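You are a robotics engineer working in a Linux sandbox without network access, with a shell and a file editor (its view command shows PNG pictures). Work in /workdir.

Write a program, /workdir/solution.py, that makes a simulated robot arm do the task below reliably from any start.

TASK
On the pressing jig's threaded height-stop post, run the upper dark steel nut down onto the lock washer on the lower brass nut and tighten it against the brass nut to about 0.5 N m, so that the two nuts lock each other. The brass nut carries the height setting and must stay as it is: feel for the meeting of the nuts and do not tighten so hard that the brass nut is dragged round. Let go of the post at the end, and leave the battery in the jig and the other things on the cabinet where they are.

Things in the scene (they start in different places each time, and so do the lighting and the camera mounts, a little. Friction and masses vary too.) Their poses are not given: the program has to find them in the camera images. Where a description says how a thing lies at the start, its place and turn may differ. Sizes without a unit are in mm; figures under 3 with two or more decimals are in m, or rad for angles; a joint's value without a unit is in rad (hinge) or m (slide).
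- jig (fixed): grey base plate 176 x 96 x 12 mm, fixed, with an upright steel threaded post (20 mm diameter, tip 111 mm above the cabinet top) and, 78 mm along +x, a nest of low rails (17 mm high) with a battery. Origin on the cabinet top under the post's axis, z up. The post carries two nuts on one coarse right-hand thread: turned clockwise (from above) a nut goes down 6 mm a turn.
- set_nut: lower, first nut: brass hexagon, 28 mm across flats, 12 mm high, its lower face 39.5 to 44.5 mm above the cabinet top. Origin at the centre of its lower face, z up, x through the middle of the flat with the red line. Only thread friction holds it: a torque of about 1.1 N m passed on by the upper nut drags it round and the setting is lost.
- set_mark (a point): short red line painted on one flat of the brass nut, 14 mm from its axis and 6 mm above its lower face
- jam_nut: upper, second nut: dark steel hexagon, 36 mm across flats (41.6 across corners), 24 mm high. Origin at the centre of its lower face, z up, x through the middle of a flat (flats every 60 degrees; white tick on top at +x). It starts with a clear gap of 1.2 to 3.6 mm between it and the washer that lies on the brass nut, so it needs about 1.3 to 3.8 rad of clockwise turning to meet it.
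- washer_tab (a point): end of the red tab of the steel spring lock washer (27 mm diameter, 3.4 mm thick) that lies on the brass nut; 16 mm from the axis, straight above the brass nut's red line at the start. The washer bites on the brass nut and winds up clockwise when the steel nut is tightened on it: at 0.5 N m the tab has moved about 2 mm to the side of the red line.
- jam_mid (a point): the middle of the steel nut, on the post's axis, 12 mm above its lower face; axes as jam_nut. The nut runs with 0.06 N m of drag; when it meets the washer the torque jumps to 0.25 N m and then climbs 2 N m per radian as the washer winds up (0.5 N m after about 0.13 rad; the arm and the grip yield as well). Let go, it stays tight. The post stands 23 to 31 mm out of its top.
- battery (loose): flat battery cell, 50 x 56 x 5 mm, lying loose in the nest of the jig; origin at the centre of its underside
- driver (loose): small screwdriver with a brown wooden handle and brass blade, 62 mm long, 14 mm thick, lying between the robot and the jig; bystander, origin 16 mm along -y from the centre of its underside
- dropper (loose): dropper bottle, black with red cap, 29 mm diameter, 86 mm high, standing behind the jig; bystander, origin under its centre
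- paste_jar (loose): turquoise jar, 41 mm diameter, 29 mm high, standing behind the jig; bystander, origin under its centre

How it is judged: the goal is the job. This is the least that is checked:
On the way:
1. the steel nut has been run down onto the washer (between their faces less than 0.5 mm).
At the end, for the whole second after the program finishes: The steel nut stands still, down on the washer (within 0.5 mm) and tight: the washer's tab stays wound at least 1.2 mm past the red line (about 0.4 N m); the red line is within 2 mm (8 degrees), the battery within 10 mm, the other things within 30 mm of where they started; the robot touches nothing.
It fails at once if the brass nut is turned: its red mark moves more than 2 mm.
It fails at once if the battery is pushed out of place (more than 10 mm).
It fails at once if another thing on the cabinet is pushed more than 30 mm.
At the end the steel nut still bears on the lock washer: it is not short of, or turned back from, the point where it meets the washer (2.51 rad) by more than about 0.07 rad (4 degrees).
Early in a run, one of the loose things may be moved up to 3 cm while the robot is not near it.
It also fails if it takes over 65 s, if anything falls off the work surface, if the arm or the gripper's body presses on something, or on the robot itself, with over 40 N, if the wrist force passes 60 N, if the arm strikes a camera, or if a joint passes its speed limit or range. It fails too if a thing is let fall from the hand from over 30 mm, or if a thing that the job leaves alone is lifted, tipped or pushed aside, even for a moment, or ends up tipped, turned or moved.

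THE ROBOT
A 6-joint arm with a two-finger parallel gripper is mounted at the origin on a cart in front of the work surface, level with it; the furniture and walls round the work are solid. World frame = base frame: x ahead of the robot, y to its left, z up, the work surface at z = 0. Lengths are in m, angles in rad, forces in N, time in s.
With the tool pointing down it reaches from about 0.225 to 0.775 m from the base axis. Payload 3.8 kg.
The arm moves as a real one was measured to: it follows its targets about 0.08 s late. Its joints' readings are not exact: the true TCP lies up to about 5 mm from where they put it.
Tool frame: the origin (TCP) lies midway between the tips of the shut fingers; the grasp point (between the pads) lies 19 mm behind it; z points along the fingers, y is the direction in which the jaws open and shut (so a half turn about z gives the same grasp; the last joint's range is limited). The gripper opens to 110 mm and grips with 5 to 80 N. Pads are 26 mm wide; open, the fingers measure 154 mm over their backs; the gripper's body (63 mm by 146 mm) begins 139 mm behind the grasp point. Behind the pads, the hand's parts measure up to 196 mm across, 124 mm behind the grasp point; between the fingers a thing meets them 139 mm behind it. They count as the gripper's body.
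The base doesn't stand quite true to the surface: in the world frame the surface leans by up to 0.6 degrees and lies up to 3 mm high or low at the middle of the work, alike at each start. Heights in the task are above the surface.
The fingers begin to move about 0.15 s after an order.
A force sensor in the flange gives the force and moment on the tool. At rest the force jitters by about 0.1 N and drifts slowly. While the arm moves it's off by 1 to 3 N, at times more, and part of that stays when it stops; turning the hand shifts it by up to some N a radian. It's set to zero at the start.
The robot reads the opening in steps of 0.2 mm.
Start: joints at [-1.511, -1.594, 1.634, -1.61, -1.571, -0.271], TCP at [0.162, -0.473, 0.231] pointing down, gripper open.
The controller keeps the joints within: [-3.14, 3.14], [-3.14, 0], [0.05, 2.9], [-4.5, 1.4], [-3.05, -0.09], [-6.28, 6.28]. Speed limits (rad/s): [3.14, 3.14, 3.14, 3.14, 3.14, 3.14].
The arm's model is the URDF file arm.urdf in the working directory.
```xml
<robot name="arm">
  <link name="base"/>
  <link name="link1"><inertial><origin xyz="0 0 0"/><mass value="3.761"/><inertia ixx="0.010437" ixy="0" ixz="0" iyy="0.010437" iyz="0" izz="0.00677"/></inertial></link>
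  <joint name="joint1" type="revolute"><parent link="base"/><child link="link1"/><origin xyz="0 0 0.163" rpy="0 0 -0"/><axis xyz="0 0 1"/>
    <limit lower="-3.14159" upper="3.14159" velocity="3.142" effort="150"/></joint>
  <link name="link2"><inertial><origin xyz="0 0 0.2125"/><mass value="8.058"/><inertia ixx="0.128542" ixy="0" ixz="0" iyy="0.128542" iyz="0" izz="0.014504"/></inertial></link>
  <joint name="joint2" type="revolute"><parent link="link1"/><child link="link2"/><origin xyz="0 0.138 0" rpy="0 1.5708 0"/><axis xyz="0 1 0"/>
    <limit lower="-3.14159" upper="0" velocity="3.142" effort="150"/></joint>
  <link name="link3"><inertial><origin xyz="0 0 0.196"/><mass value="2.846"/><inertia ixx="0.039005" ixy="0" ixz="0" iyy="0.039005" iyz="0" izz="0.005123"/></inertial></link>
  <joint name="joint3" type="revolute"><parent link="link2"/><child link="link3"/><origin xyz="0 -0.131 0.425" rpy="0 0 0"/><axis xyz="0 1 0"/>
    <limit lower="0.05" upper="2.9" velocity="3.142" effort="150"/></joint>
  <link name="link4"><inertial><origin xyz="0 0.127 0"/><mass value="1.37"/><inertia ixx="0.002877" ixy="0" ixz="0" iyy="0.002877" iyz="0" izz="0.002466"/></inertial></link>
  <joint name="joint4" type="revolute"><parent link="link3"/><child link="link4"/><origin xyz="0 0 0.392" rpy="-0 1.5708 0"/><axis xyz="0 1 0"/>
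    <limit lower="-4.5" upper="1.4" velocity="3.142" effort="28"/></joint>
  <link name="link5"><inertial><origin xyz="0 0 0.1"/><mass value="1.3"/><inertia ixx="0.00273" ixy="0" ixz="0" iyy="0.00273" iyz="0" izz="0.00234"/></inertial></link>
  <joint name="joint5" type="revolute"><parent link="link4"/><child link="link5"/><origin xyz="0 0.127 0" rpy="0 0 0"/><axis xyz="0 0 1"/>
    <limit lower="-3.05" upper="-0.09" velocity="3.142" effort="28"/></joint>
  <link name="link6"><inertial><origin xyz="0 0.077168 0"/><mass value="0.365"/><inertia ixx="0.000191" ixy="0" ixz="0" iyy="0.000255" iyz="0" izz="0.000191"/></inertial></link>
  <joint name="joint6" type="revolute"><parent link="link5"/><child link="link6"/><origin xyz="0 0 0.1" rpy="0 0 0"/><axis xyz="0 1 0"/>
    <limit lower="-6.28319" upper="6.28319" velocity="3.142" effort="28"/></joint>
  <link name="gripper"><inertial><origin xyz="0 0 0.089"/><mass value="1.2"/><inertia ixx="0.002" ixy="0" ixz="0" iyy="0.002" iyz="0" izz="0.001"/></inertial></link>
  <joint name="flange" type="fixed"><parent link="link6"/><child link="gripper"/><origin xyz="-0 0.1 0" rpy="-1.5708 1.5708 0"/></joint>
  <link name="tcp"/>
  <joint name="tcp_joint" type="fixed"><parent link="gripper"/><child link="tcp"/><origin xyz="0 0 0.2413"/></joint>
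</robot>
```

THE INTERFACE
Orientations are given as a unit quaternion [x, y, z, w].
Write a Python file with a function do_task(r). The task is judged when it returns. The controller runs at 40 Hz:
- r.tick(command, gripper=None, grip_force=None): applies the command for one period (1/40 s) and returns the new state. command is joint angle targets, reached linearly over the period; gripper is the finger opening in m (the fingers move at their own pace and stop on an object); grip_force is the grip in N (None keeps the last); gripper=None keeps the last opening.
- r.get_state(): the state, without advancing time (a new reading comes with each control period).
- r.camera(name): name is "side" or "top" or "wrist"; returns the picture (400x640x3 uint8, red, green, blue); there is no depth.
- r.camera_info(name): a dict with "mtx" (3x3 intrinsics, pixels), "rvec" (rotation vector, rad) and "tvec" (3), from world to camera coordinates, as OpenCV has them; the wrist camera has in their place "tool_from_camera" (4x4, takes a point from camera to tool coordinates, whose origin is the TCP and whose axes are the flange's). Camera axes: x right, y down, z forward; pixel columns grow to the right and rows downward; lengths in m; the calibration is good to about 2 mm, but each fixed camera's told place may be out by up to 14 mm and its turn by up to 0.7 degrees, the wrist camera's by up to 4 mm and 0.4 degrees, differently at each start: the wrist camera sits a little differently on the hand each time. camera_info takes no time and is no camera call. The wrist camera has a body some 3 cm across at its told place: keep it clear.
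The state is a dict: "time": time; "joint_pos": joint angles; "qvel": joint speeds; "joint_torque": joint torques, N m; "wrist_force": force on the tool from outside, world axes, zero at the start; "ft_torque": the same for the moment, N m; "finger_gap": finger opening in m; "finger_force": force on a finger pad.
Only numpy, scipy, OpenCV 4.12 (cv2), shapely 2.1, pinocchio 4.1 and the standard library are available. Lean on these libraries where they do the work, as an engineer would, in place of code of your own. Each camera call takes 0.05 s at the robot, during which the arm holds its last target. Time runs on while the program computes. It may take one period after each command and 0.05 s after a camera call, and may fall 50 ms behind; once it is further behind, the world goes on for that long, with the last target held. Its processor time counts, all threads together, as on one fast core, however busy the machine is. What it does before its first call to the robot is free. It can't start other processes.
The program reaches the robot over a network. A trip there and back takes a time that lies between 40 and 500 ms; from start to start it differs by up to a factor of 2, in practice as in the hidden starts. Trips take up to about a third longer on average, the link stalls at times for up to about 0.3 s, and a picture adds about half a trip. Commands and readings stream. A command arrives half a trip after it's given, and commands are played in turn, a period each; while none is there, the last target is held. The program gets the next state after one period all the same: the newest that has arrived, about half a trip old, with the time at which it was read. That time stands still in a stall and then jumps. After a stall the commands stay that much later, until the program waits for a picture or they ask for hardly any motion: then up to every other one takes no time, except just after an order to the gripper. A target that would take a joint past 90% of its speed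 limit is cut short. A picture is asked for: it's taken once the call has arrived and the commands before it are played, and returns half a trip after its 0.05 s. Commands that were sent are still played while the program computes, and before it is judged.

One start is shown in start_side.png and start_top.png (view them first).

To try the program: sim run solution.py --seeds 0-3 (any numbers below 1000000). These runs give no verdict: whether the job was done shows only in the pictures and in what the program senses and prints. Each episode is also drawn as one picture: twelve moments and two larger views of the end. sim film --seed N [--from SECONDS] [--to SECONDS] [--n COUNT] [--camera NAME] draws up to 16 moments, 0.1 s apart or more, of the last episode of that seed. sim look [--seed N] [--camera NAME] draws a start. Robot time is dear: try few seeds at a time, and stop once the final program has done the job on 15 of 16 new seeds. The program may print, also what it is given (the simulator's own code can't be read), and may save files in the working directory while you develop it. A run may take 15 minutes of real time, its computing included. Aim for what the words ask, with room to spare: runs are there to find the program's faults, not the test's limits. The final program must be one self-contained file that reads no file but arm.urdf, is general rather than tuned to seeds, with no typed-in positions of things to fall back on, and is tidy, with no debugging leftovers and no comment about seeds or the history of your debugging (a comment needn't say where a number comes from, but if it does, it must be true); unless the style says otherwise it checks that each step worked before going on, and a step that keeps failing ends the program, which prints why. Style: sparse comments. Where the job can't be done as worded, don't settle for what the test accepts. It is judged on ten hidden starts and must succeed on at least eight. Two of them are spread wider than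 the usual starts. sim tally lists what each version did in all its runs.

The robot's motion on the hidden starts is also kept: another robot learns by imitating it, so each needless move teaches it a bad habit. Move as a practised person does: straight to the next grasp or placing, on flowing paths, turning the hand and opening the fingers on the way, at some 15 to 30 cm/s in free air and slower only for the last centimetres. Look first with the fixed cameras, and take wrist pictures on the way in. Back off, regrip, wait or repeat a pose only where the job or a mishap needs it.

View /workdir/start_side.png

View /workdir/start_top.png

```bash
cd /workdir; ls -la; sim --help; sim run --help; sim look --help; sim film --help; nproc
```

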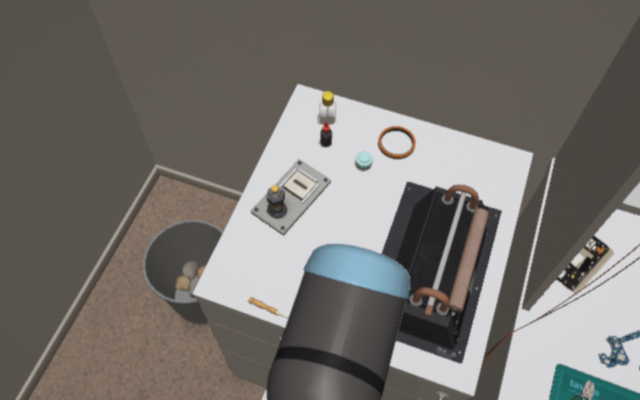

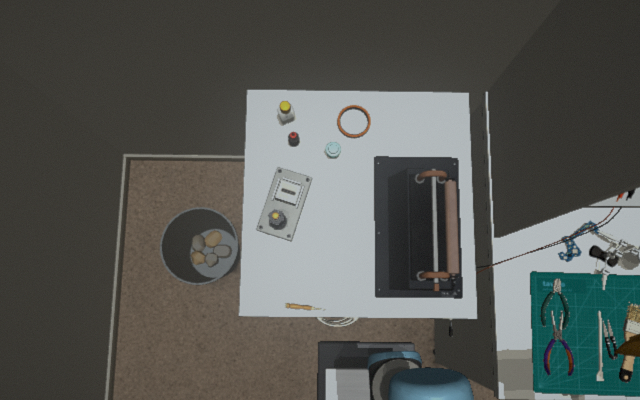

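```text
total 640
drwxr-xr-x  3 agent agent   4096 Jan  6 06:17 .
drwxr-xr-x 23 root  root    4096 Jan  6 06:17 ..
-rw-r--r--  1 agent agent   2853 Jan  1  1970 arm.urdf
drwxr-xr-x  2 agent agent   4096 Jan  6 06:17 pics
-rw-r--r--  1 agent agent 275288 Jan  1  1970 start_side.png
-rw-r--r--  1 agent agent 357429 Jan  1  1970 start_top.png
usage: sim [-h] {run,look,film,tally} ...

positional arguments:
  {run,look,film,tally}

options:
  -h, --help            show this help message and exit
usage: sim run [-h] [--seeds SEEDS] [--film] program

positional arguments:
  program

options:
  -h, --help     show this help message and exit
  --seeds SEEDS
  --film
usage: sim look [-h] [--seed SEED] [--camera CAMERA]

options:
  -h, --help       show this help message and exit
  --seed SEED
  --camera CAMERA
usage: sim film [-h] [--seed SEED] [--from START] [--to STOP] [--n N]
                [--camera CAMERA]

options:
  -h, --help       show this help message and exit
  --seed SEED
  --from START
  --to STOP
  --n N
  --camera CAMERA
4
```

```bash
cd /workdir; for s in 0 1 2 3 4 5; do sim look --seed $s; done; sim look --seed 0 --camera wrist; ls pics; sim tally
```

```text
picture: /workdir/pics/look_1.png
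picture: /workdir/pics/look_2.png
picture: /workdir/pics/look_3.png
picture: /workdir/pics/look_4.png
picture: /workdir/pics/look_5.png
picture: /workdir/pics/look_6.png
picture: /workdir/pics/look_7.png
look_1.png
look_2.png
look_3.png
look_4.png
look_5.png
look_6.png
look_7.png
no runs yet
```

```bash
cd /workdir; python3 -c "
import cv2,numpy as np
for i in range(1,8): print(cv2.imread(f'pics/look_{i}.png').shape)
"
```

View /workdir/pics/look_1.png

View /workdir/pics/look_7.png

```text
(400, 640, 3)
(400, 640, 3)
(400, 640, 3)
(400, 640, 3)
(400, 640, 3)
(400, 640, 3)
(400, 640, 3)
```

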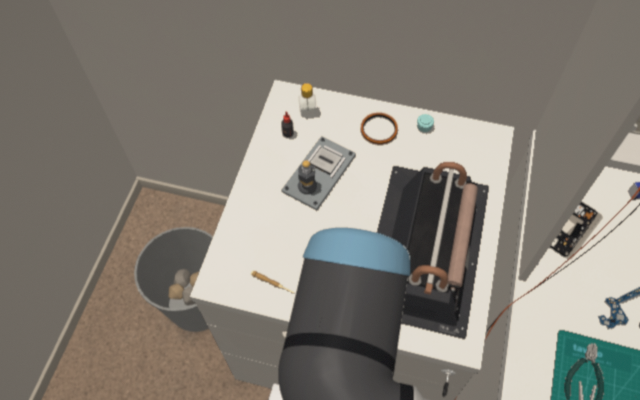

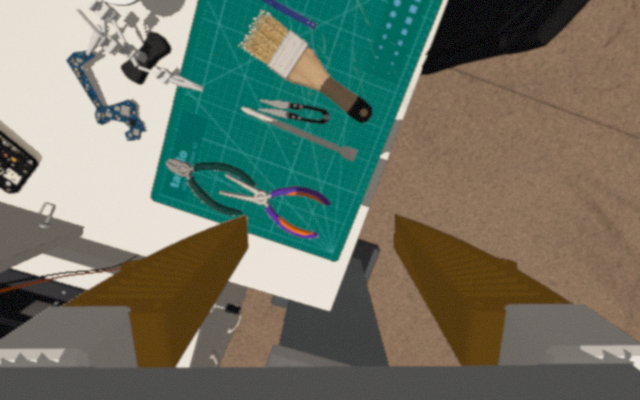

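```bash
cd /workdir; mkdir -p data; cat > grab.py <<'E'
import numpy as np, cv2, pickle, time, os
def do_task(r):
    d={'s':r.get_state()}
    for n in ('top','side','wrist'):
        d[n]=r.camera(n); d[n+'_i']=r.camera_info(n); print(n,r.get_state()['time'],d[n+'_i'])
    print(d['s'])
    k=len([f for f in os.listdir('data') if f.startswith('g')])
    pickle.dump(d,open(f'data/g{time.time_ns()}.pkl','wb'))
E
sim run grab.py --seeds 0-1; ls data; for s in 0 1 2 3 4 5 6 7 8 9 10 11; do sim look --seed $s --camera top; done
```

```text
seed 0: ran (1.72 s)
  peaks (forces smoothed over 0.04 s; joint_speed as a share of its limit): {'wrist_N': 0.02, 'joint_speed': 0.0}
  printed:
    top 0.1 {'mtx': array([[542.08408841,   0.        , 323.29800518],
           [  0.        , 542.08408841, 207.35068744],
           [  0.        ,   0.        ,   1.        ]]), 'rvec': array([ 2.14068458, -2.14782561,  0.15288632]), 'tvec': array([0.18758768, 0.54190917, 1.3132542 ])}
    side 0.2417 {'mtx': array([[625.89905194,   0.        , 323.59153782],
           [  0.        , 625.89905194, 203.1574498 ],
           [  0.        ,   0.        ,   1.        ]]), 'rvec': array([ 2.13150136, -1.65212911,  0.40227565]), 'tvec': array([0.02719042, 0.49712476, 1.11464382])}
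    wrist 0.3833 {'mtx': array([[307.11895447,   0.        , 325.02908032],
           [  0.        , 307.11895447, 196.66539513],
           [  0.        ,   0.        ,   1.        ]]), 'tool_from_camera': array([[-6.64744329e-05,  9.73500905e-01,  2.28683152e-01,
            -7.56901789e-02],
           [-9.99999758e-01,  9.36073407e-05, -6.89168600e-04,
            -4.73522572e-03],
           [-6.92312678e-04, -2.28683142e-01,  9.73500663e-01,
            -2.21717044e-01],
           [ 0.00000000e+00,  0.00000000e+00,  0.00000000e+00,
             1.00000000e+00]])}
    {'time': 0.0, 'joint_pos': array([-1.511304, -1.594308,  1.633812, -1.610304, -1.5708  , -0.271308]), 'qvel': array([ 0.00059446, -0.00012365, -0.00131666, -0.00050742, -0.00053339,
           -0.00019092]), 'joint_torque': array([ 4.73600202e-02, -2.34439719e+01, -2.45736862e+01, -2.82461139e+00,
            7.74617919e-03,  1.91034599e-03]), 'wrist_force': array([0., 0., 0.]), 'ft_torque': array([-5.24791348e-05, -7.38398192e-04,  4.46664746e-04]), 'finger_force': 0.0, 'finger_gap': 0.110556}
seed 1: ran (1.73 s)
  peaks (forces smoothed over 0.04 s; joint_speed as a share of its limit): {'wrist_N': 0.02, 'joint_speed': 0.0}
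  printed:
    top 0.1083 {'mtx': array([[542.08408841,   0.        , 323.29800518],
           [  0.        , 542.08408841, 207.35068744],
           [  0.        ,   0.        ,   1.        ]]), 'rvec': array([ 2.13543869, -2.17697767,  0.12621728]), 'tvec': array([0.188543  , 0.49606821, 1.3162467 ])}
    side 0.25 {'mtx': array([[625.89905194,   0.        , 323.59153782],
           [  0.        , 625.89905194, 203.1574498 ],
           [  0.        ,   0.        ,   1.        ]]), 'rvec': array([ 2.15392675, -1.67055579,  0.40030925]), 'tvec': array([0.00980371, 0.4966587 , 1.13975744])}
    wrist 0.4083 {'mtx': array([[307.11895447,   0.        , 325.02908032],
           [  0.        , 307.11895447, 196.66539513],
           [  0.        ,   0.        ,   1.        ]]), 'tool_from_camera': array([[-6.64744329e-05,  9.73500905e-01,  2.28683152e-01,
            -7.56900458e-02],
           [-9.99999758e-01,  9.36073407e-05, -6.89168600e-04,
            -4.73687299e-03],
           [-6.92312678e-04, -2.28683142e-01,  9.73500663e-01,
            -2.21715320e-01],
           [ 0.00000000e+00,  0.00000000e+00,  0.00000000e+00,
             1.00000000e+00]])}
    {'time': 0.0, 'joint_pos': array([-1.511304, -1.594296,  1.6338  , -1.610304, -1.5708  , -0.271296]), 'qvel': array([-6.20306862e-05,  3.39126137e-04, -1.17664214e-03, -1.51827346e-04,
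            1.29340974e-03,  6.37413769e-04]), 'joint_torque': array([ 4.83121583e-02, -2.34497295e+01, -2.45715131e+01, -2.82395934e+00,
            1.25980634e-02,  4.24282409e-03]), 'wrist_force': array([0., 0., 0.]), 'ft_torque': array([0.00855846, 0.00570531, 0.00322492]), 'finger_force': 0.0, 'finger_gap': 0.110556}
2 run
g1799216336734626850.pkl
g1799216336800866528.pkl
picture: /workdir/pics/look_8.png
picture: /workdir/pics/look_9.png
picture: /workdir/pics/look_10.png
picture: /workdir/pics/look_11.png
picture: /workdir/pics/look_12.png
picture: /workdir/pics/look_13.png
picture: /workdir/pics/look_14.png
picture: /workdir/pics/look_15.png
picture: /workdir/pics/look_16.png
picture: /workdir/pics/look_17.png
picture: /workdir/pics/look_18.png
picture: /workdir/pics/look_19.png
```

```bash
cd /workdir; python3 -c "
import cv2,numpy as np,pickle,glob
ims=[cv2.imread(f'pics/look_{i}.png')[50:350,200:560] for i in range(8,20)]
cv2.imwrite('pics/m.png',np.vstack([np.hstack(ims[i*4:i*4+4]) for i in range(3)]))
for f in sorted(glob.glob('data/g*')):
  d=pickle.load(open(f,'rb'))
  for n in ('top','side'):
    R=cv2.Rodrigues(d[n+'_i']['rvec'])[0]; print(n,-R.T@d[n+'_i']['tvec'],R[2])
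a=cv2.resize(d['top'][:,:,::-1][140:280,220:360],None,fx=6,fy=6,interpolation=cv2.INTER_CUBIC)
b=cv2.resize(d['side'][:,:,::-1][120:260,220:360],None,fx=6,fy=6,interpolation=cv2.INTER_CUBIC)
cv2.imwrite('pics/z.png',np.hstack([a,b]))
"
```

View /workdir/pics/m.png

View /workdir/pics/z.png

```text
top [0.34611656 0.18163619 1.37865982] [ 0.145156    0.00306382 -0.98940404]
side [-0.10401544 -0.02875408  1.21600049] [ 0.46514114  0.14393739 -0.87345621]
top [0.33593401 0.17402013 1.36784606] [ 0.12150635  0.00366143 -0.9925839 ]
side [-0.08606608 -0.02471589  1.24007853] [ 0.44738978  0.12501117 -0.88555892]
```

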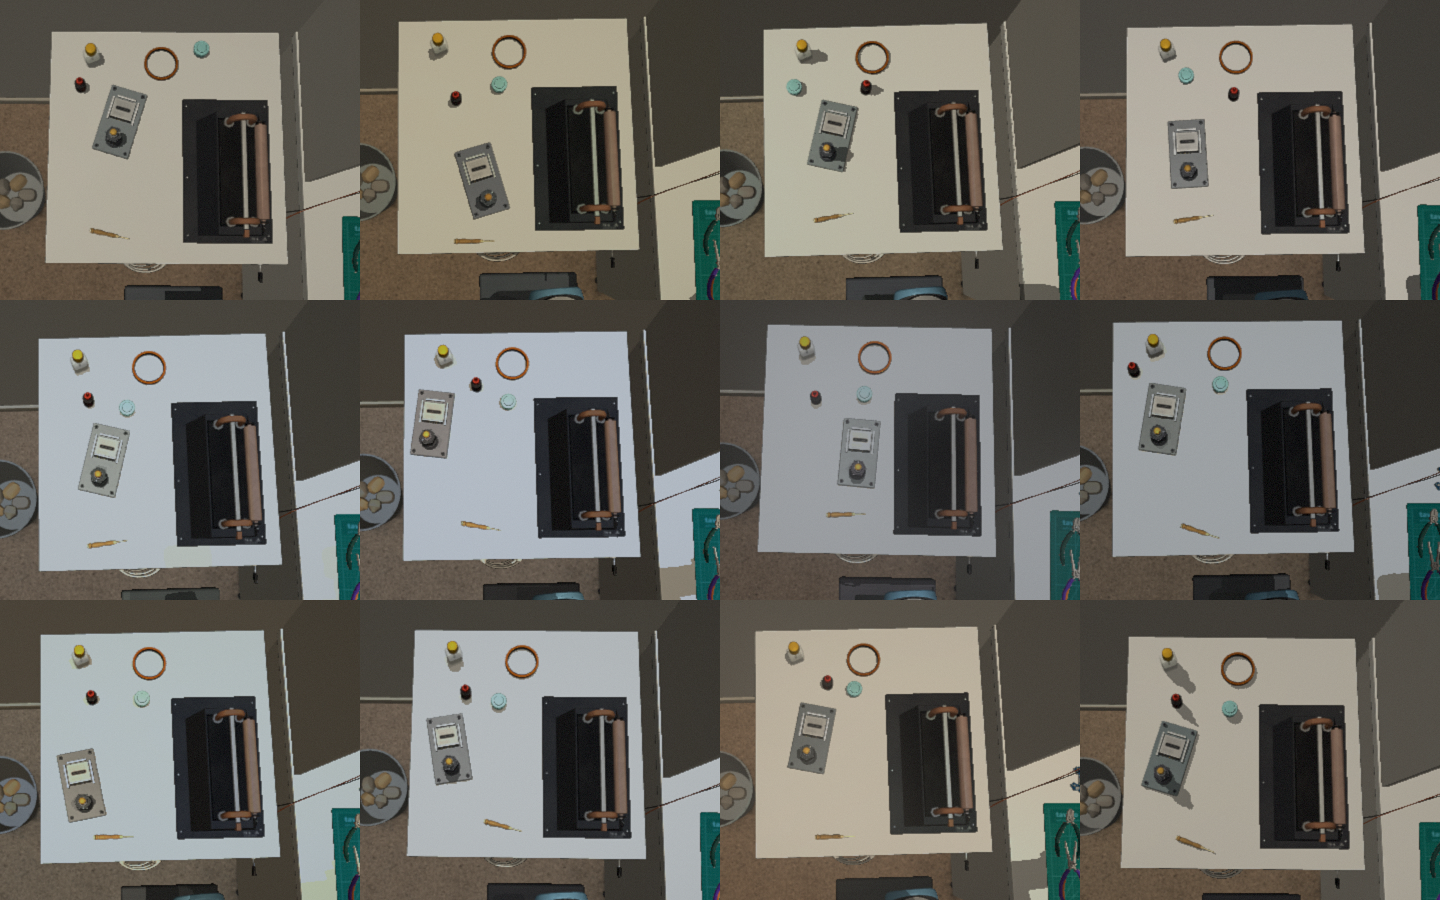

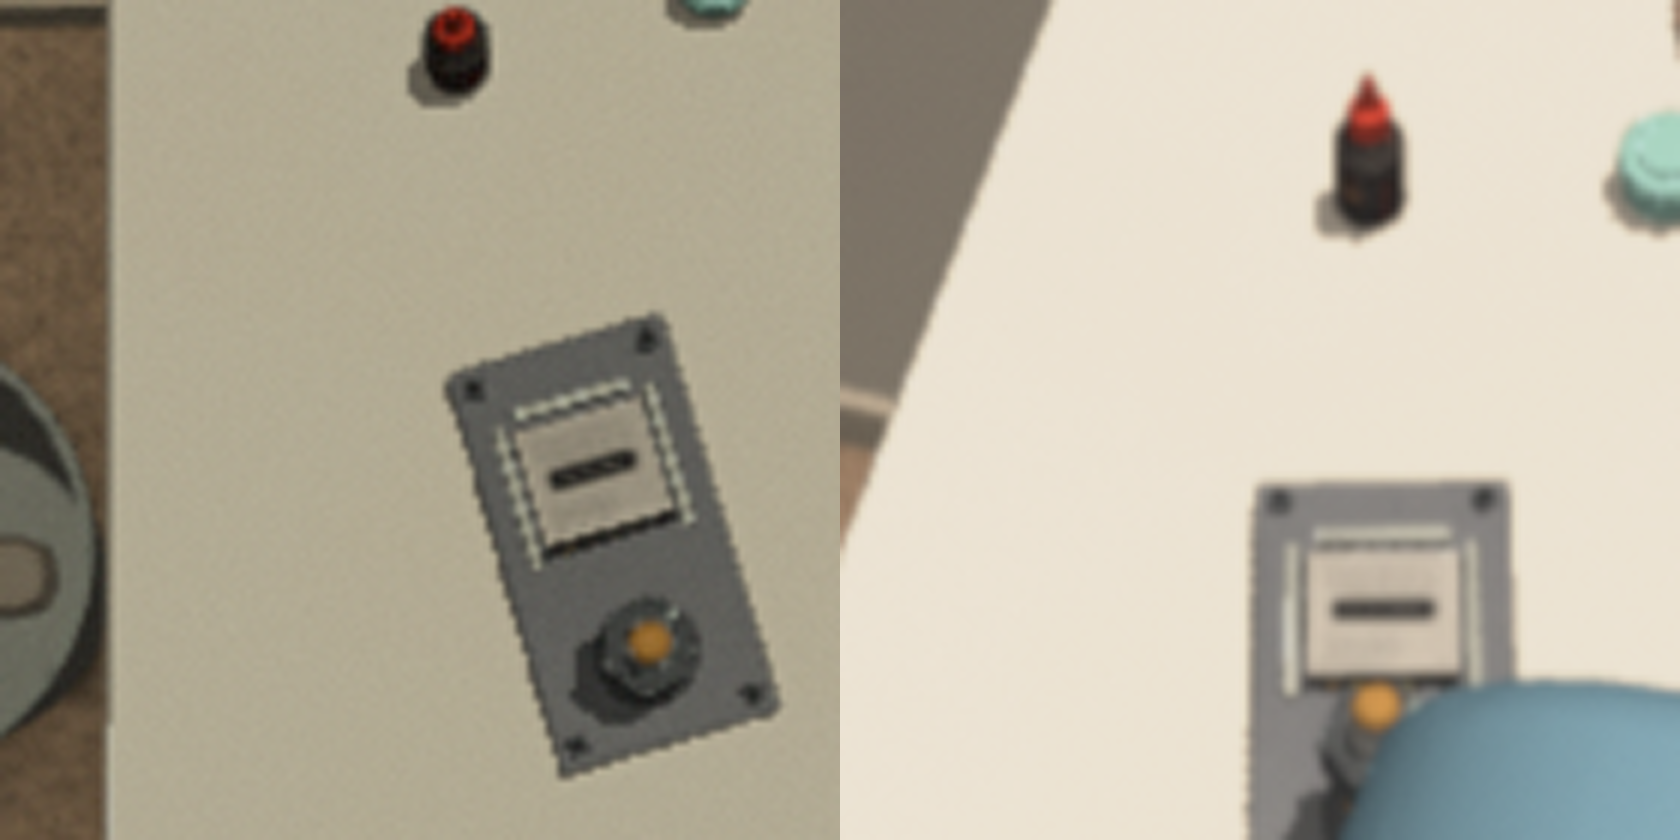

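```bash
cd /workdir; python3 -c "
import cv2,numpy as np,pickle,glob
d=pickle.load(open(sorted(glob.glob('data/g*'))[0],'rb'))
cv2.imwrite('pics/z.png',np.vstack([cv2.resize(np.clip(255*(d[n][:,:,::-1]/255.)**.6,0,255).astype('uint8')[100:400,300:640],None,fx=3,fy=3,interpolation=cv2.INTER_CUBIC) for n in ('top','side')]))
"
```

View /workdir/pics/z.png

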